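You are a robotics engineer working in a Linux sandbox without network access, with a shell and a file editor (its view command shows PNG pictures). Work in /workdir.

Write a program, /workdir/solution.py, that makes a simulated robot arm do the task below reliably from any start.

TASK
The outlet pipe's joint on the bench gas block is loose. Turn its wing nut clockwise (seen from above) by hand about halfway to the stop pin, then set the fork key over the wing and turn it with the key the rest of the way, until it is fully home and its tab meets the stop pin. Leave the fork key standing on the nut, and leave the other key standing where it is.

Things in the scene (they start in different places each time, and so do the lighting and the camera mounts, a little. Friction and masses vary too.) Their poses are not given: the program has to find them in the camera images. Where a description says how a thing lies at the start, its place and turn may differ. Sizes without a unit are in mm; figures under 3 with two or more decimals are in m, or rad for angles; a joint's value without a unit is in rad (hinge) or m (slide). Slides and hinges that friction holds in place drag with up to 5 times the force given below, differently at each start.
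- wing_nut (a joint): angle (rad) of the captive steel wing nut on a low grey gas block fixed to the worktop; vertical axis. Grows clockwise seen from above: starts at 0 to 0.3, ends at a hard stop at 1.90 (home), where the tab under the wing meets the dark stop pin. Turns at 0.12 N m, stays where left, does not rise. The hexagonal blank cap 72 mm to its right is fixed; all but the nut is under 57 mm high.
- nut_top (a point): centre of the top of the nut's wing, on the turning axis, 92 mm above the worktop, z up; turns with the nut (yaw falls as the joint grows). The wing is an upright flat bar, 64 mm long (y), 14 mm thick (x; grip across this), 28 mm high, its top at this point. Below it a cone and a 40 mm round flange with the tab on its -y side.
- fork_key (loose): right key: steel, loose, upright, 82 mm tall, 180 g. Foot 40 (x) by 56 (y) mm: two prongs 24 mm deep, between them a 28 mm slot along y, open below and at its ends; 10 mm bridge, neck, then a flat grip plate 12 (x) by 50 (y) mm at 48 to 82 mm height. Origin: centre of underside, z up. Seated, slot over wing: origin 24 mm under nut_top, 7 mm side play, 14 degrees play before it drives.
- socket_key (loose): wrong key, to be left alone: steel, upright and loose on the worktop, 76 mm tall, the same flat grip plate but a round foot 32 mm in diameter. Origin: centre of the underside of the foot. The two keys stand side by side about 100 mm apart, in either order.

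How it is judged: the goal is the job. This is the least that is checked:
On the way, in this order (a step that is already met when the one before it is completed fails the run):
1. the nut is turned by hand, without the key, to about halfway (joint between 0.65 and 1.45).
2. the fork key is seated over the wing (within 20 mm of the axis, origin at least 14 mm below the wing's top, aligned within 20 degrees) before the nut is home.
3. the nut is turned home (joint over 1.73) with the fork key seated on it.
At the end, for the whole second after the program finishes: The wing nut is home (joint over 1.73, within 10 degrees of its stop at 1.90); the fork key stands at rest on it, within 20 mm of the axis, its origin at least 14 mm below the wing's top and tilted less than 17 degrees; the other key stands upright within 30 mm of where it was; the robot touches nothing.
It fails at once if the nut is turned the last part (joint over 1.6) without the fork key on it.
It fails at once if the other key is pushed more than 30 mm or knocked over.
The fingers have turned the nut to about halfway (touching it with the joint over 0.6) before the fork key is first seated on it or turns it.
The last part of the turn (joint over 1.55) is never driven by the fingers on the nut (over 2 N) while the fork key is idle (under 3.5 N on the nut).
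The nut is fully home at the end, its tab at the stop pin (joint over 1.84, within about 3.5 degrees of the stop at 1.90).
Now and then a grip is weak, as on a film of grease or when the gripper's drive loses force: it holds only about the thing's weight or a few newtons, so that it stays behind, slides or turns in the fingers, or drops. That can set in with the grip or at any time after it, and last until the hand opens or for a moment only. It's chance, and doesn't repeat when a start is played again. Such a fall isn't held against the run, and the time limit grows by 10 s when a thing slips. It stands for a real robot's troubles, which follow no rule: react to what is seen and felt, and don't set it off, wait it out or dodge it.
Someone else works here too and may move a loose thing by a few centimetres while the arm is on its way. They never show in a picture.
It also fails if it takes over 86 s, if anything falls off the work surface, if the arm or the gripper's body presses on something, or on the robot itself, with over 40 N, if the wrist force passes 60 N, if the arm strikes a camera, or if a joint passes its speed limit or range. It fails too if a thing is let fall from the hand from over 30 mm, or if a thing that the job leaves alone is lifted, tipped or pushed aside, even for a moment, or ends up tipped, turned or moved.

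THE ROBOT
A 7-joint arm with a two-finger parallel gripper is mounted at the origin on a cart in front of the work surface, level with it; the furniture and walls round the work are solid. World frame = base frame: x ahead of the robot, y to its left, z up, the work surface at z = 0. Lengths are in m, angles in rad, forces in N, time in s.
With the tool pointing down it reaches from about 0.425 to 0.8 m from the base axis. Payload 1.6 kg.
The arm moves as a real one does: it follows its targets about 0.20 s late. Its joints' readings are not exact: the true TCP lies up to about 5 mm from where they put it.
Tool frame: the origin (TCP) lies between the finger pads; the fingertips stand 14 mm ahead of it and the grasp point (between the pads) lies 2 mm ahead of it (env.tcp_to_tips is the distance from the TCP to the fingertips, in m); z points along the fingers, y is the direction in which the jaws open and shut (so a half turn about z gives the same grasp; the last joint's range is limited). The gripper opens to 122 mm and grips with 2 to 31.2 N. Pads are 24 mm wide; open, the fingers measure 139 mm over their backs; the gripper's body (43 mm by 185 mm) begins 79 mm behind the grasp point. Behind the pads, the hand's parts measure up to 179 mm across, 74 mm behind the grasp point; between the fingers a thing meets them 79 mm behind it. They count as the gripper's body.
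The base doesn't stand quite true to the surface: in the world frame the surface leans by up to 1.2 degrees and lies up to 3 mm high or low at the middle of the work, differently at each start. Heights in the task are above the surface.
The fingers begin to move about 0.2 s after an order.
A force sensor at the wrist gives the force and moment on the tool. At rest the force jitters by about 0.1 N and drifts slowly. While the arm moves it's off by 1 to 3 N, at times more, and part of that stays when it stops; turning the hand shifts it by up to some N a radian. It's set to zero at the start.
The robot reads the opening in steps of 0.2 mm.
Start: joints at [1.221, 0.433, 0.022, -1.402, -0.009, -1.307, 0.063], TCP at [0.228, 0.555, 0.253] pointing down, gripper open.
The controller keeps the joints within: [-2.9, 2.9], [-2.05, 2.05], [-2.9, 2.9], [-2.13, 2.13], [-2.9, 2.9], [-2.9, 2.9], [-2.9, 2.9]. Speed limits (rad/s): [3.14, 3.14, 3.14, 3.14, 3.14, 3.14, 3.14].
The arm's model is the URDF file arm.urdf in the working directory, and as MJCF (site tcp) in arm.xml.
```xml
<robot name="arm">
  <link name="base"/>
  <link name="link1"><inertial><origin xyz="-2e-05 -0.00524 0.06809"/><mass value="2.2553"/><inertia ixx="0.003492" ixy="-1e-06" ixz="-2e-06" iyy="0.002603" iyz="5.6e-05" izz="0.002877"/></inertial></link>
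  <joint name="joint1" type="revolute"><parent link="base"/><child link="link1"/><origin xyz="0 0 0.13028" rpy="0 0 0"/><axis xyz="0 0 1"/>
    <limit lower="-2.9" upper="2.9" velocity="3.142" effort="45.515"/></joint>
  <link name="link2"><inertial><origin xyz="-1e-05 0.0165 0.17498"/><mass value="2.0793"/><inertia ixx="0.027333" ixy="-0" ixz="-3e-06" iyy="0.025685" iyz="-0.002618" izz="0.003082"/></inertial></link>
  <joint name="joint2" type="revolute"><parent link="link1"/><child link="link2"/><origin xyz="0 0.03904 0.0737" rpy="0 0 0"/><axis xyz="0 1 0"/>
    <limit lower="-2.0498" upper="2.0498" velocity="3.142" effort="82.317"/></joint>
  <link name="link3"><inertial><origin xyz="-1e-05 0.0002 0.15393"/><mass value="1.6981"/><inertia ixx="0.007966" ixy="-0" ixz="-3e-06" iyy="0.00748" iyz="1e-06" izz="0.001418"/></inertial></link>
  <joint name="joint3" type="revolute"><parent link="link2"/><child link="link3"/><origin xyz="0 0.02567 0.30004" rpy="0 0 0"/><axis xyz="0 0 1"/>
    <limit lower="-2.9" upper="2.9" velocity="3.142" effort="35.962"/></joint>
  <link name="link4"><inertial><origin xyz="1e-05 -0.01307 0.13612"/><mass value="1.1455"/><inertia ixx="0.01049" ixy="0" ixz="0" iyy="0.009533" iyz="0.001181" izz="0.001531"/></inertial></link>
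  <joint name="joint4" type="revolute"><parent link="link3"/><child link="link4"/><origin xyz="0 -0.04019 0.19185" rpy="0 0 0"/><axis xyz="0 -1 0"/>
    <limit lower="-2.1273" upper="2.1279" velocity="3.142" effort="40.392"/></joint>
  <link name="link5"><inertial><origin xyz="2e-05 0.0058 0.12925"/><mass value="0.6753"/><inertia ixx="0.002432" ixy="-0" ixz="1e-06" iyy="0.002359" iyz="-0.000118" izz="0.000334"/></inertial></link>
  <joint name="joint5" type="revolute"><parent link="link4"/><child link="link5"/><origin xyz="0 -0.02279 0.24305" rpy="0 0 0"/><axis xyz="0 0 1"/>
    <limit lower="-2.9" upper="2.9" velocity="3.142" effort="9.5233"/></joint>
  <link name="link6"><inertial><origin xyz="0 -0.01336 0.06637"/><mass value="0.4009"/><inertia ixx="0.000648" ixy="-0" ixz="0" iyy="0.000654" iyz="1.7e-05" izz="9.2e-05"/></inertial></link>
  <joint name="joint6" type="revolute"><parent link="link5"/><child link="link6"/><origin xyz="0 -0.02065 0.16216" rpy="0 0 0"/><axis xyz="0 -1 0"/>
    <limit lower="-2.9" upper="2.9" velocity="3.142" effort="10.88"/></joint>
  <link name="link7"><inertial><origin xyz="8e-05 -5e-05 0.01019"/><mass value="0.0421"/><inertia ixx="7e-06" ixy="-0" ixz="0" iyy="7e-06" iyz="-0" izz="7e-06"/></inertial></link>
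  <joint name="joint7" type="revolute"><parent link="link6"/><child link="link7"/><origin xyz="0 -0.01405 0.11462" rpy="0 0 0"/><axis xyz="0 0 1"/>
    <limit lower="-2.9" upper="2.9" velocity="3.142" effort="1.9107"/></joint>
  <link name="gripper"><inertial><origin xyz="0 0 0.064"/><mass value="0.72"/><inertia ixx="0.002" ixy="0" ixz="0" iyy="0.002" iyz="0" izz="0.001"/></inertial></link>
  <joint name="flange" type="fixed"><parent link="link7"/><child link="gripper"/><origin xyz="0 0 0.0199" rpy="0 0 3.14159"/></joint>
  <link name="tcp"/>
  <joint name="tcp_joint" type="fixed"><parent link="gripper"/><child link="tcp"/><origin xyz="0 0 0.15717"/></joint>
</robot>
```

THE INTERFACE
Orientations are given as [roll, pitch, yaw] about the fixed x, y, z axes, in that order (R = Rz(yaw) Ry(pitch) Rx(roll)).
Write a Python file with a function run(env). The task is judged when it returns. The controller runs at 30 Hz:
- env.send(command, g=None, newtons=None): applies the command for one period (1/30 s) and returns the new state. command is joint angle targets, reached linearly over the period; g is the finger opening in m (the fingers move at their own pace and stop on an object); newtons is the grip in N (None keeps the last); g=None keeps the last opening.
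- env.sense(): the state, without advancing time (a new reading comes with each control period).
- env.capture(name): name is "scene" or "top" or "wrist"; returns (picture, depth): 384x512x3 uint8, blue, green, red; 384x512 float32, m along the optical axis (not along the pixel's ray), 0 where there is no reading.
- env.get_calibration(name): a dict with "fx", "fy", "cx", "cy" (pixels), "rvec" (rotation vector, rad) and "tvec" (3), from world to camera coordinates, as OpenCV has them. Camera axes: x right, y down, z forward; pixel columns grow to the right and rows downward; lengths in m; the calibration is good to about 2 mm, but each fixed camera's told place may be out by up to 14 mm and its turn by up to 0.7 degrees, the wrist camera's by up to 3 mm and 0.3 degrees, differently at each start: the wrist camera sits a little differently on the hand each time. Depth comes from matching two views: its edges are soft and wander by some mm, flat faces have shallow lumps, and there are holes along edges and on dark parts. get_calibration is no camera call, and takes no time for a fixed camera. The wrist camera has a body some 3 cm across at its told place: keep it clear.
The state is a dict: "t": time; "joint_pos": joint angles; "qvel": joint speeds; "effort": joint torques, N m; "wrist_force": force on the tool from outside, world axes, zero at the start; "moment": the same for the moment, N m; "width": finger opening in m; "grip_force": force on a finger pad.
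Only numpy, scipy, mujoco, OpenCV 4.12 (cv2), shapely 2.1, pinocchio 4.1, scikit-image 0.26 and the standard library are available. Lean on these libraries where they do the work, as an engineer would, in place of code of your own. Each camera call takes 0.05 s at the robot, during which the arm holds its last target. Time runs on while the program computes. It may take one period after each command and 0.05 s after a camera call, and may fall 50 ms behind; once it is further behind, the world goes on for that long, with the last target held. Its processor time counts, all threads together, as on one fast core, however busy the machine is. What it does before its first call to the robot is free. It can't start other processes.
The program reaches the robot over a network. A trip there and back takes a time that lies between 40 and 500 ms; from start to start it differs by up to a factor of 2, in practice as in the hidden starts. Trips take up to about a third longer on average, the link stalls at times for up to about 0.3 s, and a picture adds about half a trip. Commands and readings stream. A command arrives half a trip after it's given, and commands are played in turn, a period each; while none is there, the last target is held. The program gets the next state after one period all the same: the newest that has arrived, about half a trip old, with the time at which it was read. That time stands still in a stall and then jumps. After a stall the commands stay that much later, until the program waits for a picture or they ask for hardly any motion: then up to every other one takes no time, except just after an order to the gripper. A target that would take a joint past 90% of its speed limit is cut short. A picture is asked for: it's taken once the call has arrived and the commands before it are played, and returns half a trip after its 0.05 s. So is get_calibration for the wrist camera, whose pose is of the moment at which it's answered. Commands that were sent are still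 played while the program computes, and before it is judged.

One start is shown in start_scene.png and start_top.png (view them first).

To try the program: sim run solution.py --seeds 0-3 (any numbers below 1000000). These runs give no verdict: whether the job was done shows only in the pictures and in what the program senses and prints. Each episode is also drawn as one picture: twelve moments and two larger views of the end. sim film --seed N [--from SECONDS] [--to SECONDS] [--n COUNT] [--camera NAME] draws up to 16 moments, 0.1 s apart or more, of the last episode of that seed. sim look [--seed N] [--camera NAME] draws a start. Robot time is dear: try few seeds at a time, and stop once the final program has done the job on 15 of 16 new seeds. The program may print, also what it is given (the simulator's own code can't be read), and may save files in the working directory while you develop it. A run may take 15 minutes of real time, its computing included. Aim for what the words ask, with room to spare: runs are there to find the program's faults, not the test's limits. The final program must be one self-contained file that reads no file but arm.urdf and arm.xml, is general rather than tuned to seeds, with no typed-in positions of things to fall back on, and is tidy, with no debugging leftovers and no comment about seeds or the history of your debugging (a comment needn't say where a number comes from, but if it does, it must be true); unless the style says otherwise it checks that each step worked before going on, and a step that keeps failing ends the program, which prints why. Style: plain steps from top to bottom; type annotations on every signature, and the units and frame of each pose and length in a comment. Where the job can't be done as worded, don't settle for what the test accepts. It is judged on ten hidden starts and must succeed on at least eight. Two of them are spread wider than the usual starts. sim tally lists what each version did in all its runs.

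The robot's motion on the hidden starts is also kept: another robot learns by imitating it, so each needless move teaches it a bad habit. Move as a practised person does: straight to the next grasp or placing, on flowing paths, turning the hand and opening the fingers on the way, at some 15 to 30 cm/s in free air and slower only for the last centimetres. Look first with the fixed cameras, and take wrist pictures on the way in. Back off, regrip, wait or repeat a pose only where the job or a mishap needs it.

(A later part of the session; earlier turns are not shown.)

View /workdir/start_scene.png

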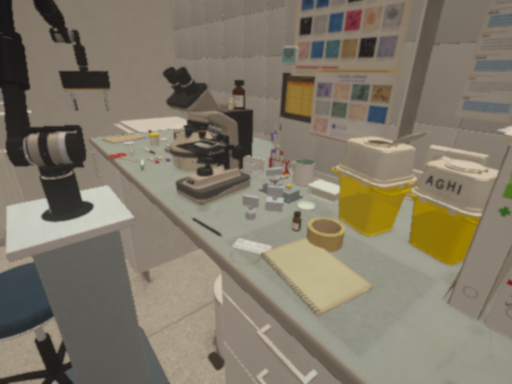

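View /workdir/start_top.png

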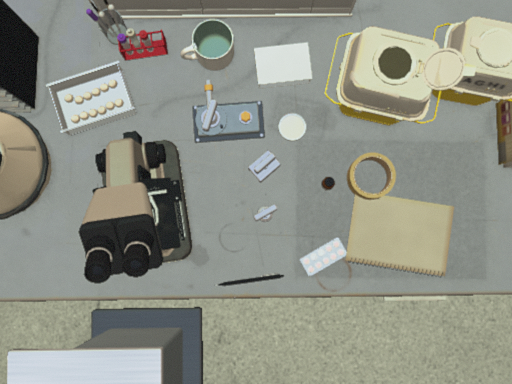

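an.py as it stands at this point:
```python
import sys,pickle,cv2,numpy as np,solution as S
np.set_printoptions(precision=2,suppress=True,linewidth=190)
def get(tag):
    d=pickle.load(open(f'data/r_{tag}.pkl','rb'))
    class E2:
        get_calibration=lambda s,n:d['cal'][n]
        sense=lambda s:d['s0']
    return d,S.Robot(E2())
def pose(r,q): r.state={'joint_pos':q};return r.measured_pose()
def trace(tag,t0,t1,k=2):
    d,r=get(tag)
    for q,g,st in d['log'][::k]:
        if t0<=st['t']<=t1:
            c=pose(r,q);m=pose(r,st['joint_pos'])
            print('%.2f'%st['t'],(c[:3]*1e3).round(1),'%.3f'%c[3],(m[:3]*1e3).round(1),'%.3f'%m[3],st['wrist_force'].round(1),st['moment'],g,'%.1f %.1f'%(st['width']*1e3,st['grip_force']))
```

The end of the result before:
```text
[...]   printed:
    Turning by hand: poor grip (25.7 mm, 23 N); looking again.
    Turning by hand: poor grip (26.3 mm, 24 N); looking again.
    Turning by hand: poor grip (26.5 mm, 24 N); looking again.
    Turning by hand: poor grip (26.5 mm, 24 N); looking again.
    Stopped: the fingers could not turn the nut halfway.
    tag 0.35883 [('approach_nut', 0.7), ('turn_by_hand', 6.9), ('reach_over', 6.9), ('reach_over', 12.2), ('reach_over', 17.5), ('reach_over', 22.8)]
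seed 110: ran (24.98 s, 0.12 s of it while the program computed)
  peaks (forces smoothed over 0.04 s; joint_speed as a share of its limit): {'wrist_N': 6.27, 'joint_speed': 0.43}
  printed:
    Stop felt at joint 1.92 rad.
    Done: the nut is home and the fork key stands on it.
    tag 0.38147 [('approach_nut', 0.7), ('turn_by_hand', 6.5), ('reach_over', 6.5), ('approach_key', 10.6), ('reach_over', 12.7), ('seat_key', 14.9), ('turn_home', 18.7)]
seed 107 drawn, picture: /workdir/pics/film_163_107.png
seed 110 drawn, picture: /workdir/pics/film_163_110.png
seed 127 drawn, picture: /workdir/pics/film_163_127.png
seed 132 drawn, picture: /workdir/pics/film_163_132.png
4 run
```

```bash
cd /workdir && python -c "
from an import *
trace('0.35883',7.8,10.8,1);print();trace('0.40139',7.8,9.6,1);print();trace('0.34305',14.0,16.2,2)
for t in ('0.35883','0.40139','0.34305','0.38147'):
  for m in get(t)[0]['marks']:
    if m[0] in('approach_nut','approach_key','see_held_key'):print(t,m)"
```

```text
7.80 [ 495.7 -278.2   91.8] -0.550 [ 493.2 -278.5  120.4] -0.549 [-0.3 -0.1  1.6] [ 0.01 -0.04 -0.03] 0.0613 61.2 0.0
7.83 [ 495.7 -278.2   90.2] -0.550 [ 494.2 -278.5  117.7] -0.549 [-0.5 -0.4  1.8] [ 0.01 -0.02 -0.  ] 0.0613 61.2 0.0
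7.86 [ 495.7 -278.2   88.5] -0.550 [ 494.9 -278.6  115.9] -0.549 [-0.3  0.2  2. ] [ 0.01 -0.   -0.02] 0.0613 61.2 0.0
7.89 [ 495.7 -278.2   86.9] -0.550 [ 495.9 -278.9  113.6] -0.549 [-0.   0.6  1.5] [-0.    0.   -0.03] 0.0613 61.2 0.0
7.92 [ 495.7 -278.2   85.5] -0.550 [ 497.  -279.2  111.7] -0.550 [-0.3  0.5  2.1] [-0.   -0.02 -0.01] 0.0613 61.2 0.0
7.96 [ 495.7 -278.2   84.2] -0.550 [ 498.1 -279.6  109.6] -0.550 [-0.3  1.   1.7] [-0.02 -0.05 -0.03] 0.0613 61.2 0.0
8.00 [ 495.7 -278.2   83.3] -0.550 [ 498.3 -279.6  107. ] -0.550 [0.2 0.6 2.1] [ 0.01 -0.04 -0.02] 0.0613 61.2 0.0
8.03 [ 495.7 -278.2   82.6] -0.550 [ 498.  -279.4  105.4] -0.550 [-0.5  0.2  1.8] [ 0.   -0.02 -0.01] 0.0613 61.2 0.0
8.07 [ 495.8 -278.2   82.1] -0.550 [ 497.5 -279.1  102.7] -0.550 [-0.7  0.5  2.1] [ 0.   -0.02 -0.02] 0.0613 61.2 0.0
8.10 [ 495.8 -278.2   81.9] -0.550 [ 497.1 -278.9  100.7] -0.550 [-0.8  0.3  1.2] [-0.01 -0.02 -0.01] 0.0613 61.2 0.0
8.13 [ 495.8 -278.2   81.8] -0.550 [ 496.7 -278.7   98.8] -0.550 [-0.6  0.4  1.8] [-0.   -0.01 -0.02] 0.0613 61.2 0.0
8.17 [ 495.8 -278.2   81.8] -0.550 [ 496.4 -278.5   96.9] -0.550 [-0.  -0.   1.5] [-0.   -0.01 -0.02] 0.0613 61.2 0.0
8.19 [ 495.8 -278.2   81.8] -0.550 [ 496.3 -278.5   95.5] -0.550 [-0.4 -0.1  1.5] [ 0.01 -0.01 -0.02] 0.0613 61.2 0.0
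8.23 [ 495.8 -278.2   81.8] -0.550 [ 496.2 -278.5   93.3] -0.550 [-0.3 -0.3  1.6] [-0.   -0.02 -0.02] 0.0613 61.2 0.0
8.26 [ 495.8 -278.2   81.8] -0.550 [ 496.1 -278.5   92. ] -0.551 [-1.2  0.4  1.5] [-0.   -0.02 -0.03] 0.0 61.2 0.0
8.29 [ 495.8 -278.2   81.8] -0.550 [ 495.9 -278.6   90.3] -0.551 [-0.8  0.7  1.7] [-0.   -0.03 -0.03] 0.0 61.2 0.0
8.33 [ 495.8 -278.2   81.8] -0.550 [ 495.8 -278.6   88.4] -0.551 [-1.   0.2  1.4] [-0.02 -0.01 -0.01] 0.0 61.2 0.0
8.36 [ 495.8 -278.2   81.8] -0.550 [ 495.7 -278.6   87.3] -0.551 [-0.8  0.1  1.1] [-0.   -0.01 -0.01] 0.0 61.2 0.0
8.39 [ 495.8 -278.2   81.8] -0.550 [ 495.7 -278.5   86.1] -0.551 [-0.6 -0.   1.4] [ 0.   -0.   -0.01] 0.0 61.2 0.0
8.43 [ 495.8 -278.2   81.8] -0.550 [ 495.7 -278.4   84.8] -0.551 [-0.4  0.2  1.8] [ 0.01 -0.01 -0.01] 0.0 61.2 0.0
8.46 [ 495.8 -278.2   81.8] -0.550 [ 495.6 -278.4   84.2] -0.551 [-0.1  0.1  1.8] [-0.   -0.02 -0.02] 0.0 61.2 0.0
8.50 [ 495.8 -278.2   81.8] -0.550 [ 495.6 -278.5   83.4] -0.551 [-0.5  0.3  1.6] [ 0.01 -0.02 -0.02] 0.0 61.2 0.0
8.53 [ 495.8 -278.2   81.8] -0.550 [ 495.6 -278.5   83.1] -0.551 [-0.3  0.1  1.7] [-0.01 -0.02 -0.02] 0.0 61.2 0.0
8.55 [ 495.8 -278.2   81.8] -0.550 [ 495.6 -278.5   82.9] -0.551 [-0.4  0.3  1.6] [-0.01 -0.02 -0.01] 0.0 61.2 0.0
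8.59 [ 495.8 -278.2   81.8] -0.550 [ 495.7 -278.4   82.5] -0.551 [-0.7  0.7  1.6] [ 0.   -0.02 -0.03] 0.0 61.2 0.0
8.63 [ 495.8 -278.2   81.8] -0.550 [ 495.7 -278.5   82.3] -0.551 [-0.5  0.6  1.7] [-0.   -0.03 -0.03] 0.0 61.2 0.0
8.67 [ 495.8 -278.2   81.8] -0.550 [ 495.7 -278.5   82.2] -0.551 [-0.5  0.4  1.7] [-0.   -0.02 -0.02] 0.0 61.2 0.0
8.70 [ 495.8 -278.2   81.8] -0.550 [ 495.7 -278.5   82.1] -0.551 [-0.4  0.4  1.9] [-0.   -0.01 -0.03] 0.0 61.0 0.0
8.73 [ 495.8 -278.2   81.8] -0.550 [ 495.7 -278.5   82.1] -0.551 [-0.7  0.5  1.7] [ 0.   -0.02 -0.01] 0.0 58.1 0.0
8.76 [ 495.8 -278.2   81.8] -0.550 [ 495.7 -278.5   82.1] -0.551 [-0.5  0.5  1.7] [-0.01 -0.03 -0.02] 0.0 54.7 0.0
8.80 [ 495.8 -278.2   81.8] -0.550 [ 495.7 -278.4   82. ] -0.551 [-0.4  0.4  1.8] [-0.01 -0.02 -0.01] 0.0 47.7 0.0
8.82 [ 495.8 -278.2   81.8] -0.550 [ 495.7 -278.5   82. ] -0.551 [-0.7  0.3  1.8] [-0.   -0.02 -0.01] 0.0 44.6 0.0
8.87 [ 495.8 -278.2   81.8] -0.550 [ 495.6 -278.5   82. ] -0.551 [-0.6  0.5  1.8] [-0.01 -0.02 -0.02] 0.0 35.2 0.0
8.90 [ 495.8 -278.2   81.8] -0.550 [ 495.6 -278.5   81.9] -0.551 [-0.8  0.3  2. ] [ 0.03 -0.05 -0.02] 0.0 28.9 0.2
8.93 [ 495.8 -278.2   81.8] -0.550 [ 495.9 -278.3   81.9] -0.523 [-0.5  1.1  1.9] [-0.   -0.02  0.49] 0.0 26.2 24.3
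8.97 [ 495.8 -278.2   81.8] -0.550 [ 496.  -278.3   82. ] -0.522 [-1.3  0.   1. ] [-0.1   0.    0.33] 0.0 25.8 23.1
9.00 [ 495.8 -278.2   81.8] -0.550 [ 496.  -278.3   82. ] -0.519 [-1.5 -0.1  1.6] [-0.08 -0.02  0.28] 0.0 25.8 22.4
9.03 [ 495.8 -278.2   81.8] -0.550 [ 496.1 -278.2   82. ] -0.515 [-1.3 -0.6  1.1] [-0.12 -0.02  0.35] 0.0 25.7 23.0
9.07 [ 495.8 -278.2   81.8] -0.550 [ 496.1 -278.2   82. ] -0.515 [-1.3 -0.2  1. ] [-0.11 -0.02  0.35] 0.0 25.7 22.9
9.10 [ 495.8 -278.2   81.8] -0.550 [ 496.1 -278.3   82. ] -0.515 [-0.8  0.2  1.5] [-0.01 -0.05  0.38] 0.0 25.7 23.0
9.13 [ 495.8 -278.2   81.8] -0.550 [ 496.1 -278.3   82. ] -0.516 [-0.7  0.4  1.2] [-0.02 -0.07  0.39] 0.0 25.7 23.2
9.16 [ 495.8 -278.2   81.8] -0.550 [ 496.1 -278.3   82. ] -0.516 [-0.8  0.5  1.4] [ 0.01 -0.06  0.39] 0.0 25.7 23.3
9.20 [ 495.8 -278.2   81.8] -0.550 [ 496.1 -278.3   82. ] -0.516 [-1.   0.3  1.4] [-0.04 -0.05  0.39] 0.0 25.7 23.2
9.23 [ 495.8 -278.2   81.8] -0.550 [ 496.1 -278.3   82. ] -0.516 [-0.9  0.4  1.6] [-0.01 -0.04  0.39] 0.0 25.7 23.2
9.25 [ 495.8 -278.2   81.8] -0.550 [ 496.1 -278.3   82. ] -0.516 [-0.8  0.7  1.3] [ 0.   -0.05  0.39] 0.0 25.7 23.3
9.29 [ 495.8 -278.2   81.8] -0.550 [ 496.1 -278.3   82. ] -0.516 [-0.9  0.3  1.4] [-0.02 -0.04  0.38] 0.0 25.7 23.2
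9.32 [ 495.8 -278.2   81.8] -0.550 [ 496.1 -278.3   82. ] -0.516 [-0.8  0.3  1.4] [-0.   -0.04  0.39] 0.0 25.7 23.3
9.37 [ 495.8 -278.2   81.8] -0.550 [ 496.1 -278.3   82. ] -0.516 [-0.9  0.3  1.6] [-0.02 -0.04  0.38] 0.0 25.7 23.2
9.39 [ 495.8 -278.2   81.8] -0.550 [ 496.1 -278.3   82. ] -0.516 [-0.8  0.4  1.6] [-0.03 -0.05  0.4 ] 0.0 25.7 23.2
9.43 [ 495.8 -278.2   81.8] -0.550 [ 496.1 -278.3   82. ] -0.516 [-0.7  0.5  1.4] [-0.   -0.05  0.39] 0.0 25.7 23.3
9.45 [ 495.8 -278.2   81.8] -0.550 [ 496.1 -278.3   82. ] -0.516 [-0.8  0.4  1.5] [-0.02 -0.04  0.39] 0.0 25.7 23.2
9.50 [ 495.8 -278.2   81.8] -0.550 [ 496.1 -278.3   82. ] -0.516 [-0.8  0.5  1.4] [-0.02 -0.05  0.39] 0.0 25.7 23.2
9.53 [ 495.8 -278.2   81.8] -0.550 [ 496.1 -278.3   82. ] -0.516 [-0.8  0.5  1.5] [-0.01 -0.06  0.39] 0.0 25.7 23.2
9.56 [ 495.8 -278.2   81.8] -0.550 [ 496.1 -278.3   82. ] -0.516 [-1.   0.2  1.3] [-0.02 -0.04  0.38] 0.0 25.7 23.2
9.60 [ 495.8 -278.2   81.8] -0.550 [ 496.1 -278.3   82. ] -0.516 [-0.7  0.3  1.6] [-0.   -0.05  0.39] 0.0 25.7 23.3
9.62 [ 495.8 -278.2   81.8] -0.550 [ 496.1 -278.3   82. ] -0.516 [-0.9  0.3  1.5] [-0.03 -0.05  0.39] 0.0 25.7 23.2
9.66 [ 495.8 -278.2   81.8] -0.550 [ 496.1 -278.3   82. ] -0.516 [-0.9  0.2  1.5] [-0.02 -0.04  0.38] 0.0 25.7 23.2
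9.70 [ 495.8 -278.2   81.8] -0.550 [ 496.1 -278.3   82. ] -0.516 [-0.9  0.2  1.5] [-0.01 -0.06  0.38] 0.0 25.7 23.2
9.72 [ 495.8 -278.2   81.8] -0.550 [ 496.1 -278.3   82. ] -0.516 [-0.9  0.3  1.6] [-0.03 -0.05  0.39] 0.0 25.7 23.2
9.77 [ 495.8 -278.2   81.8] -0.550 [ 496.1 -278.3   82. ] -0.516 [-0.7  0.2  1.4] [-0.01 -0.05  0.38] 0.0 25.7 23.2
9.80 [ 495.8 -278.2   81.8] -0.550 [ 496.1 -278.3   82. ] -0.516 [-0.8  0.3  1.4] [-0.02 -0.05  0.38] 0.0 25.7 23.2
9.83 [ 495.8 -278.2   81.8] -0.550 [ 496.1 -278.3   82. ] -0.516 [-0.8  0.2  1.3] [-0.01 -0.05  0.39] 0.0 25.7 23.2
9.85 [ 495.8 -278.2   81.8] -0.550 [ 496.1 -278.3   82. ] -0.516 [-0.7  0.3  1.4] [-0.02 -0.05  0.4 ] 0.0 25.7 23.2
9.90 [ 495.8 -278.2   81.8] -0.550 [ 496.1 -278.3   82. ] -0.516 [-0.9  0.2  1.3] [-0.02 -0.05  0.39] 0.0 25.7 23.2
9.93 [ 495.8 -278.2   81.8] -0.550 [ 496.1 -278.3   82. ] -0.516 [-1.   0.3  1.5] [-0.02 -0.05  0.38] 0.0 25.7 23.2
9.95 [ 495.8 -278.2   81.8] -0.550 [ 496.1 -278.3   82. ] -0.516 [-0.9  0.3  1.3] [-0.02 -0.05  0.38] 0.0 25.7 23.2
10.00 [ 495.8 -278.2   81.8] -0.550 [ 496.1 -278.3   82. ] -0.516 [-0.9  0.2  1.4] [-0.02 -0.04  0.39] 0.0 25.7 23.2
10.03 [ 495.8 -278.2   81.8] -0.550 [ 496.1 -278.3   82. ] -0.516 [-0.8  0.2  1.4] [-0.01 -0.06  0.39] 0.0 25.7 23.2
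10.06 [ 495.8 -278.2   81.8] -0.550 [ 496.1 -278.3   82. ] -0.516 [-0.7  0.5  1.3] [-0.02 -0.05  0.39] 0.0 25.7 23.2
10.10 [ 495.8 -278.2   81.8] -0.550 [ 496.1 -278.3   82. ] -0.516 [-0.8  0.2  1.3] [-0.01 -0.05  0.38] 0.0 25.7 23.2
10.13 [ 495.8 -278.2   81.8] -0.550 [ 496.1 -278.3   82. ] -0.516 [-0.8  0.2  1.4] [-0.01 -0.04  0.38] 0.0 25.7 23.2
10.16 [ 495.8 -278.2   81.8] -0.550 [ 496.1 -278.3   82. ] -0.516 [-0.9  0.1  1.5] [-0.02 -0.04  0.4 ] 0.0 25.7 23.2
10.18 [ 495.8 -278.2   81.8] -0.550 [ 496.1 -278.3   82. ] -0.516 [-0.8  0.4  1.3] [-0.02 -0.05  0.39] 0.0 25.7 23.2
10.22 [ 495.8 -278.2   81.8] -0.550 [ 496.1 -278.3   82. ] -0.516 [-0.8  0.4  1.3] [-0.02 -0.05  0.39] 0.0 25.7 23.2
10.27 [ 495.8 -278.2   81.8] -0.550 [ 496.1 -278.3   82. ] -0.516 [-0.9  0.1  1.4] [-0.02 -0.05  0.39] 0.0 25.7 23.2
10.30 [ 495.8 -278.2   81.8] -0.550 [ 496.1 -278.3   82. ] -0.516 [-0.8  0.3  1.5] [-0.02 -0.05  0.39] 0.046 25.7 23.2
10.33 [ 495.8 -278.2   81.8] -0.550 [ 496.1 -278.3   82. ] -0.516 [-1.   0.3  1.3] [-0.01 -0.05  0.38] 0.046 25.7 23.2
10.36 [ 495.8 -278.2   81.8] -0.550 [ 496.1 -278.3   82. ] -0.516 [-0.9  0.1  1.3] [-0.02 -0.05  0.4 ] 0.046 25.7 23.2
10.39 [ 495.8 -278.2   81.8] -0.550 [ 496.1 -278.3   82. ] -0.516 [-0.9  0.2  1.4] [-0.02 -0.04  0.38] 0.046 25.7 23.2
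10.43 [ 495.8 -278.2   81.8] -0.550 [ 496.1 -278.3   82. ] -0.516 [-1.1  0.2  1.4] [-0.02 -0.05  0.38] 0.046 25.7 23.2
10.46 [ 495.8 -278.2   81.8] -0.550 [ 496.1 -278.3   82. ] -0.516 [-0.9  0.4  1.4] [-0.02 -0.05  0.39] 0.046 25.7 23.2
10.49 [ 495.8 -278.2   81.8] -0.550 [ 496.1 -278.3   82. ] -0.516 [-1.   0.2  1.6] [-0.02 -0.06  0.39] 0.046 25.7 23.2
10.52 [ 495.8 -278.2   81.8] -0.550 [ 496.1 -278.3   82. ] -0.516 [-0.9  0.1  1.5] [-0.02 -0.05  0.38] 0.046 25.7 23.2
10.55 [ 495.8 -278.2   81.8] -0.550 [ 496.1 -278.3   82. ] -0.516 [-1.   0.2  1.4] [-0.02 -0.05  0.38] 0.046 25.7 23.2
10.60 [ 495.8 -278.2   81.8] -0.550 [ 496.1 -278.3   82. ] -0.516 [-1.   0.4  1.4] [-0.01 -0.05  0.38] 0.046 25.7 23.2
10.63 [ 495.8 -278.2   81.8] -0.550 [ 496.1 -278.3   82. ] -0.516 [-1.   0.3  1.7] [-0.02 -0.05  0.38] 0.046 25.7 23.2
10.66 [ 495.8 -278.2   81.8] -0.550 [ 496.1 -278.3   82. ] -0.516 [-1.   0.4  1.5] [-0.01 -0.05  0.39] 0.046 25.7 23.2
10.70 [ 495.8 -278.2   81.8] -0.550 [ 496.1 -278.3   82. ] -0.516 [-0.9  0.2  1.3] [-0.03 -0.05  0.38] 0.046 25.7 23.2
10.73 [ 495.8 -278.2   81.8] -0.550 [ 496.1 -278.3   82. ] -0.518 [-0.8  0.2  1.6] [-0.03 -0.04  0.34] 0.046 26.0 16.2
10.76 [ 495.8 -278.2   81.8] -0.550 [ 496.3 -278.1   82. ] -0.534 [-1.3 -0.2  2.4] [-0.13  0.02 -0.03] 0.046 28.0 0.0
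10.80 [ 495.8 -278.2   81.8] -0.550 [ 496.9 -277.3   81.8] -0.552 [-0.1  1.7  2.1] [ 0.08 -0.06 -0.08] 0.046 33.7 0.0

7.82 [ 448.5 -292.1   86.4] -0.820 [ 448.5 -292.6  100.8] -0.821 [ 0.1 -1.2  0.1] [0.   0.   0.02] 0.06368011214177816 63.6 0.0
7.85 [ 448.5 -292.1   86.4] -0.820 [ 448.5 -292.7   99.1] -0.821 [-0.4 -0.8 -0.2] [-0.   -0.01  0.02] 0.06368011214177816 63.6 0.0
7.90 [ 448.5 -292.1   86.4] -0.820 [ 448.4 -292.7   96.7] -0.821 [-0.1 -0.7 -0. ] [-0.    0.01  0.  ] 0.06368011214177816 63.6 0.0
7.92 [ 448.5 -292.1   86.4] -0.820 [ 448.4 -292.7   95.9] -0.821 [ 0.  -0.4  0.1] [0.01 0.   0.02] 0.0 63.6 0.0
7.96 [ 448.5 -292.1   86.4] -0.820 [ 448.4 -292.6   93.9] -0.821 [-0.3 -0.3  0.3] [-0.   -0.01  0.01] 0.0 63.6 0.0
7.99 [ 448.5 -292.1   86.4] -0.820 [ 448.3 -292.6   92.5] -0.821 [-0.1 -0.6  0.2] [0.   0.   0.02] 0.0 63.6 0.0
8.02 [ 448.5 -292.1   86.4] -0.820 [ 448.3 -292.6   91.5] -0.821 [-0.1 -0.1  0.3] [0.   0.01 0.01] 0.0 63.6 0.0
8.02 [ 448.5 -292.1   86.4] -0.820 [ 448.3 -292.6   91.5] -0.821 [-0.1 -0.1  0.3] [0.   0.01 0.01] 0.0 63.6 0.0
8.07 [ 448.5 -292.1   86.4] -0.820 [ 448.2 -292.6   89.6] -0.821 [ 0.1 -0.5  0.2] [-0.    0.    0.02] 0.0 63.6 0.0
8.11 [ 448.5 -292.1   86.4] -0.820 [ 448.2 -292.6   88.7] -0.821 [ 0.1 -0.2  0.1] [-0.    0.01  0.03] 0.0 63.6 0.0
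8.16 [ 448.5 -292.1   86.4] -0.820 [ 448.2 -292.5   87.9] -0.820 [ 0.1 -0.5  0.4] [ 0.01 -0.    0.01] 0.0 63.6 0.0
8.18 [ 448.5 -292.1   86.4] -0.820 [ 448.2 -292.6   87.5] -0.820 [-0.  -0.7  0. ] [0.   0.   0.01] 0.0 63.6 0.0
8.22 [ 448.5 -292.1   86.4] -0.820 [ 448.2 -292.6   87.2] -0.820 [-0.1 -0.5  0.4] [0.   0.   0.02] 0.0 63.6 0.0
8.26 [ 448.5 -292.1   86.4] -0.820 [ 448.2 -292.6   87. ] -0.820 [ 0.2 -0.9 -0.2] [ 0.   -0.    0.01] 0.0 63.6 0.0
8.29 [ 448.5 -292.1   86.4] -0.820 [ 448.3 -292.6   86.8] -0.820 [ 0.1 -0.4 -0.1] [-0.01  0.    0.03] 0.0 63.6 0.0
8.32 [ 448.5 -292.1   86.4] -0.820 [ 448.3 -292.6   86.7] -0.820 [ 0.  -0.7 -0.1] [-0.   -0.    0.01] 0.0 63.6 0.0
8.36 [ 448.5 -292.1   86.4] -0.820 [ 448.3 -292.6   86.7] -0.820 [ 0.1 -0.6 -0. ] [0.   0.   0.02] 0.0 61.4 0.0
8.39 [ 448.5 -292.1   86.4] -0.820 [ 448.3 -292.6   86.6] -0.820 [ 0.2 -0.4 -0.1] [0.   0.01 0.01] 0.0 57.1 0.0
8.42 [ 448.5 -292.1   86.4] -0.820 [ 448.2 -292.6   86.6] -0.820 [ 0.  -0.6  0. ] [-0.01 -0.01  0.01] 0.0 53.0 0.0
8.46 [ 448.5 -292.1   86.4] -0.820 [ 448.3 -292.6   86.5] -0.820 [ 0.1 -0.6 -0.1] [-0.01  0.01  0.01] 0.0 45.5 0.0
8.48 [ 448.5 -292.1   86.4] -0.820 [ 448.3 -292.6   86.5] -0.820 [ 0.2 -0.6 -0. ] [ 0.   -0.    0.02] 0.0 40.9 0.0
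8.51 [ 448.5 -292.1   86.4] -0.820 [ 448.3 -292.6   86.5] -0.820 [ 0.1 -0.5  0. ] [ 0.01 -0.    0.01] 0.0 36.1 0.0
8.56 [ 448.5 -292.1   86.4] -0.820 [ 449.1 -292.5   86.5] -0.787 [ 1.5  0.  -0.4] [ 0.13 -0.3   0.8 ] 0.0 27.0 23.8
8.59 [ 448.5 -292.1   86.4] -0.820 [ 449.9 -292.7   86.5] -0.789 [ 3.  -1.8 -1.8] [-0.1  -0.39  0.59] 0.0 25.1 23.7
8.62 [ 448.5 -292.1   86.4] -0.820 [ 449.5 -292.5   86.5] -0.785 [-0.3 -3.1 -0.8] [-0.33 -0.05  0.51] 0.0 23.9 24.4
8.66 [ 448.5 -292.1   86.4] -0.820 [ 448.9 -292.2   86.4] -0.788 [-1.6 -3.8 -1.4] [-0.57  0.21  0.43] 0.0 22.1 25.1
8.69 [ 448.5 -292.1   86.4] -0.820 [ 448.8 -292.2   86.4] -0.796 [ 0.3 -0.9  0.3] [0.01 0.   0.39] 0.0 22.1 25.0
8.72 [ 448.5 -292.1   86.4] -0.820 [ 448.8 -292.2   86.4] -0.800 [ 0.3 -1.   1.1] [ 0.05 -0.02  0.41] 0.0 22.1 25.1
8.76 [ 448.5 -292.1   86.4] -0.820 [ 448.8 -292.2   86.4] -0.804 [ 0.2 -0.7  0.5] [-0.01 -0.06  0.4 ] 0.0 22.1 25.0
8.79 [ 448.5 -292.1   86.4] -0.820 [ 448.8 -292.2   86.4] -0.804 [-0.  -0.6  0.8] [-0.02 -0.02  0.41] 0.0 21.9 24.9
8.82 [ 448.5 -292.1   86.4] -0.820 [ 448.8 -292.2   86.4] -0.803 [-0.2 -0.9 -0.4] [-0.07 -0.03  0.39] 0.0 21.9 24.7
8.86 [ 448.5 -292.1   86.4] -0.820 [ 448.8 -292.2   86.4] -0.802 [-0.7 -1.3 -0. ] [-0.14  0.05  0.38] 0.0 21.9 24.4
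8.88 [ 448.5 -292.1   86.4] -0.820 [ 448.8 -292.2   86.4] -0.802 [-0.8 -2.3 -1.1] [-0.32  0.06  0.37] 0.0 21.9 24.4
8.93 [ 448.5 -292.1   86.4] -0.820 [ 448.8 -292.2   86.4] -0.803 [-0.2 -1.1  0.1] [-0.08 -0.01  0.39] 0.0 21.9 24.6
8.96 [ 448.5 -292.1   86.4] -0.820 [ 448.8 -292.2   86.4] -0.804 [ 0.1 -0.9 -0.4] [-0.03 -0.08  0.4 ] 0.0 21.9 24.9
8.99 [ 448.5 -292.1   86.4] -0.820 [ 448.8 -292.2   86.4] -0.804 [-0.  -0.9 -0. ] [-0.04 -0.04  0.4 ] 0.0 21.9 24.9
9.03 [ 448.5 -292.1   86.4] -0.820 [ 448.8 -292.2   86.4] -0.804 [-0.  -1.5 -0.6] [-0.13 -0.04  0.39] 0.0 21.9 24.8
9.06 [ 448.5 -292.1   86.4] -0.820 [ 448.8 -292.2   86.4] -0.804 [-0.3 -1.4 -0.6] [-0.15 -0.03  0.4 ] 0.0 21.9 24.9
9.09 [ 448.5 -292.1   86.4] -0.820 [ 448.8 -292.2   86.4] -0.804 [-0.2 -1.1 -0.5] [-0.09 -0.06  0.4 ] 0.0 22.1 25.0
9.12 [ 448.5 -292.1   86.4] -0.820 [ 448.8 -292.2   86.4] -0.804 [-0.2 -1.2 -0.7] [-0.12 -0.03  0.4 ] 0.0 22.1 25.0
9.16 [ 448.5 -292.1   86.4] -0.820 [ 448.8 -292.2   86.4] -0.805 [ 0.1 -1.3 -0.5] [-0.12 -0.04  0.42] 0.0 22.1 25.0
9.19 [ 448.5 -292.1   86.4] -0.820 [ 448.8 -292.2   86.4] -0.805 [-0.1 -1.1 -0.6] [-0.11 -0.07  0.41] 0.0 22.1 25.0
9.22 [ 448.5 -292.1   86.4] -0.820 [ 448.8 -292.2   86.4] -0.805 [ 0.1 -1.3 -0.7] [-0.14 -0.04  0.41] 0.0 22.1 25.0
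9.26 [ 448.5 -292.1   86.4] -0.820 [ 448.8 -292.2   86.4] -0.806 [-0.1 -1.3 -0.7] [-0.11 -0.06  0.42] 0.0 22.1 25.0
9.28 [ 448.5 -292.1   86.4] -0.820 [ 448.8 -292.2   86.4] -0.806 [ 0.  -1.6 -0.6] [-0.12 -0.06  0.41] 0.0 22.1 25.0
9.32 [ 448.5 -292.1   86.4] -0.820 [ 448.8 -292.2   86.4] -0.806 [ 0.  -1.3 -0.7] [-0.13 -0.07  0.41] 0.0 22.1 25.0
9.36 [ 448.5 -292.1   86.4] -0.820 [ 448.8 -292.2   86.4] -0.806 [ 0.1 -1.5 -0.7] [-0.13 -0.08  0.4 ] 0.0 22.1 25.0
9.39 [ 448.5 -292.1   86.4] -0.820 [ 448.8 -292.2   86.4] -0.806 [ 0.1 -1.6 -0.8] [-0.15 -0.07  0.41] 0.0 22.1 25.0
9.43 [ 448.5 -292.1   86.4] -0.820 [ 448.8 -292.2   86.4] -0.806 [-0.2 -1.4 -0.7] [-0.13 -0.08  0.41] 0.0 22.1 25.0
9.46 [ 448.5 -292.1   86.4] -0.820 [ 448.8 -292.2   86.4] -0.806 [ 0.1 -1.5 -0.6] [-0.14 -0.08  0.41] 0.0 22.1 25.0
9.47 [ 448.5 -292.1   86.4] -0.820 [ 448.8 -292.2   86.4] -0.806 [ 0.  -1.4 -0.8] [-0.15 -0.08  0.41] 0.0 22.1 25.0
9.53 [ 448.5 -292.1   86.4] -0.820 [ 448.8 -292.2   86.4] -0.807 [ 0.2 -1.4 -0.9] [-0.13 -0.09  0.42] 0.0 22.1 25.0
9.55 [ 448.5 -292.1   86.4] -0.820 [ 448.8 -292.2   86.4] -0.807 [ 0.1 -1.5 -0.6] [-0.14 -0.08  0.42] 0.0 22.1 25.0
9.57 [ 448.5 -292.1   86.4] -0.820 [ 448.8 -292.2   86.4] -0.807 [ 0.2 -1.5 -0.7] [-0.16 -0.09  0.4 ] 0.0 22.1 25.0

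14.03 [ 516.2 -267.8   72.2] -1.712 [ 517.1 -265.8  104.8] -1.698 [ 1.5 -0.4  1.5] [ 0.01 -0.01 -0.02] 0.067 67.0 0.0
14.10 [ 516.2 -267.8   69.2] -1.712 [ 516.3 -267.5   98.3] -1.706 [ 1.5 -0.9  1.7] [ 0.   -0.02 -0.02] 0.067 67.0 0.0
14.17 [ 516.2 -267.8   67.1] -1.712 [ 515.8 -268.8   92.8] -1.711 [ 1.2 -0.8  1.4] [-0.   -0.01 -0.01] 0.067 67.0 0.0
14.22 [ 516.2 -267.8   66.1] -1.712 [ 515.5 -269.5   88.9] -1.713 [ 1.1 -0.9  1.6] [ 0.02 -0.01 -0.01] 0.067 67.0 0.0
14.30 [ 516.2 -267.8   65.9] -1.712 [ 515.4 -269.8   84.4] -1.715 [ 1.  -1.2  1.6] [ 0.   -0.02 -0.02] 0.067 67.0 0.0
14.37 [ 516.2 -267.8   65.8] -1.712 [ 515.5 -269.7   80.8] -1.715 [ 0.5 -0.9  1.6] [ 0.03 -0.02 -0.02] 0.067 67.0 0.0
14.43 [ 516.2 -267.8   69.8] -1.712 [ 515.5 -269.5   77.3] -1.715 [ 0.3 -0.8  1.4] [ 0.02 -0.02 -0.02] 0.0 67.0 0.0
14.51 [ 516.2 -267.8   69.8] -1.712 [ 515.6 -269.3   73.6] -1.715 [ 0.7 -0.7  1.6] [ 0.01 -0.02 -0.01] 0.0 67.0 0.0
14.57 [ 516.2 -267.8   69.8] -1.712 [ 515.6 -269.1   71.1] -1.714 [ 1.2 -0.6  1.3] [ 0.02 -0.02 -0.03] 0.0 67.0 0.0
14.63 [ 516.2 -267.8   69.8] -1.712 [ 515.7 -268.9   68.9] -1.714 [ 1.  -0.8  1.4] [ 0.02 -0.01 -0.01] 0.0 67.0 0.0
14.70 [ 516.2 -267.8   69.8] -1.712 [ 515.9 -268.5   67.5] -1.713 [ 1.  -1.   1.5] [ 0.03 -0.02 -0.02] 0.0 67.0 0.0
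14.77 [ 516.2 -267.8   69.8] -1.712 [ 516.  -268.1   66.8] -1.713 [ 0.9 -1.   1.6] [ 0.02 -0.02 -0.01] 0.0 67.0 0.0
14.82 [ 516.2 -267.8   69.8] -1.712 [ 516.2 -267.9   67.1] -1.712 [ 0.9 -1.1  1.6] [ 0.01 -0.02 -0.01] 0.0 67.0 0.0
14.90 [ 516.2 -267.8   69.8] -1.712 [ 515.6 -267.1   66.9] -1.711 [ 0.7 -1.   1.3] [ 0.02 -0.01 -0.01] 0.0 67.0 0.0
14.97 [ 516.2 -267.8   69.8] -1.712 [ 515.3 -266.7   67.1] -1.711 [ 1.3 -0.8  1.6] [ 0.02 -0.02 -0.02] 0.0 61.6 0.0
15.03 [ 516.2 -267.8   69.8] -1.712 [ 515.6 -266.5   66.9] -1.710 [ 1.5 -0.8  1.4] [ 0.   -0.04 -0.02] 0.0 50.4 0.0
15.10 [ 516.2 -267.8   69.8] -1.712 [ 515.9 -266.2   67.1] -1.711 [ 2.2 -1.3  1.6] [-0.   -0.13 -0.04] 0.0 37.8 0.1
15.17 [ 516.2 -267.8   69.8] -1.712 [ 515.5 -265.6   67. ] -1.708 [ 1.6 -0.8  1.6] [ 0.    0.01 -0.01] 0.0 24.8 0.5
15.22 [ 516.2 -267.8   69.8] -1.712 [ 514.6 -264.8   66.9] -1.710 [ 1.  -0.8  1.4] [ 0.01  0.   -0.03] 0.0 13.5 0.8
15.30 [ 516.2 -267.8   69.8] -1.712 [ 516.1 -265.2   67.1] -1.709 [ 0.8 -0.8  2.4] [ 0.   -0.05 -0.04] 0.0 12.0 30.8
15.37 [ 516.2 -267.8   70.4] -1.712 [ 515.7 -264.8   67.1] -1.708 [ 0.6 -0.5  3.1] [ 0.02 -0.08 -0.02] 0.0 12.0 30.8
15.42 [ 516.2 -267.8   74. ] -1.712 [ 515.9 -264.8   67.1] -1.708 [ 1. -1.  2.] [ 0.05 -0.05 -0.  ] 0.0 12.0 30.8
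15.51 [ 516.2 -267.9   82.9] -1.711 [ 515.9 -264.8   67.1] -1.708 [ 0.8 -1.   1.9] [ 0.04 -0.03 -0.  ] 0.0 12.0 30.7
15.57 [ 515.6 -269.1   96.8] -1.703 [ 515.9 -264.8   67.1] -1.708 [ 0.9 -0.7  0.7] [ 0.03 -0.02 -0.  ] 0.0 12.0 30.7
15.63 [ 514.  -272.7  112.2] -1.679 [ 515.9 -264.8   67.1] -1.708 [ 1.1 -0.7 -0.4] [ 0.04 -0.03 -0.01] 0.0 12.0 30.7
15.70 [ 511.1 -279.1  126.1] -1.635 [ 515.8 -264.9   67.2] -1.708 [ 1.4 -0.6 -0.7] [ 0.05 -0.04 -0.01] 0.0 12.0 30.7
15.78 [ 507.1 -287.9  137.8] -1.576 [ 515.5 -265.8   67.9] -1.710 [ 1.4 -1.1 -0.6] [ 0.01 -0.01 -0.01] 0.0 12.0 30.7
15.84 [ 502.7 -297.8  147.9] -1.509 [ 515.5 -266.3   69.8] -1.710 [ 0.8 -1.8 -0.4] [ 0.01 -0.04 -0.  ] 0.0 12.0 30.7
15.90 [ 498.  -308.2  156.9] -1.439 [ 515.3 -266.5   73.5] -1.711 [ 0.7 -1.4 -1.3] [ 0.03 -0.03 -0.02] 0.0 12.0 30.7
15.97 [ 493.1 -319.   165.1] -1.367 [ 515.1 -267.2   81.4] -1.707 [ 0.6 -0.9 -2.4] [ 0.04 -0.01 -0.02] 0.0 12.0 30.7
16.02 [ 488.2 -329.9  172.4] -1.293 [ 515.1 -268.7   91.4] -1.698 [ 1.  -1.7 -2. ] [ 0.06 -0.03 -0.02] 0.0 12.0 30.7
16.11 [ 483.2 -340.9  178.7] -1.219 [ 514.2 -272.9  107.9] -1.669 [ 0.4 -0.5 -0.7] [ 0.07 -0.05 -0.02] 0.0 12.0 30.7
16.18 [ 478.5 -351.4  183.8] -1.148 [ 512.  -278.7  120.9] -1.630 [ 1.6 -0.7 -0.9] [ 0.07 -0.06 -0.01] 0.0 12.0 30.7
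0.35883 ['approach_nut', 0.675, 0, 'Nut(wing=Bar(top=array([ 0.49575012, -0.2782083 ,  0.09077756]), yaw=np.float64(-0.0404281030792506)), zero_yaw=np.float64(-0.02528537080278226), drag=0.6)']
0.40139 ['approach_nut', 0.6083, 0, 'Nut(wing=Bar(top=array([ 0.44845605, -0.29208902,  0.09536401]), yaw=np.float64(-0.2306403789136715)), zero_yaw=np.float64(0.052688281845571616), drag=0.6)']
0.34305 ['approach_nut', 0.7417, 0, 'Nut(wing=Bar(top=array([ 0.46327608, -0.38505296,  0.09014465]), yaw=np.float64(-0.0561348124894101)), zero_yaw=np.float64(0.06995481427694639), drag=0.6)']
0.34305 ['approach_key', 10.9083, 290, 'Grasp(pose=array([ 0.51623117, -0.26777305,  0.08083891, -1.71178786]), opening=np.float64(0.067), room=np.float64(0.009873921035514804))']
0.34305 ['see_held_key', 17.525, 459, '(0.005202486032481498, np.float64(-0.012901528467472511), -0.011711976772044134)']
0.38147 ['approach_nut', 0.6833, 0, 'Nut(wing=Bar(top=array([ 0.52955636, -0.39152676,  0.09612377]), yaw=np.float64(-0.3148774354905646)), zero_yaw=np.float64(-0.12226371329892882), drag=0.6)']
0.38147 ['approach_key', 10.575, 284, 'Grasp(pose=array([ 0.433169  , -0.29805947,  0.08351337, -2.0733483 ]), opening=np.float64(0.067), room=np.float64(0.007210115348126583))']
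0.38147 ['see_held_key', 17.1667, 455, '(0.002022818941586851, np.float64(-0.014093860460608641), 0.002149498858795576)']
```

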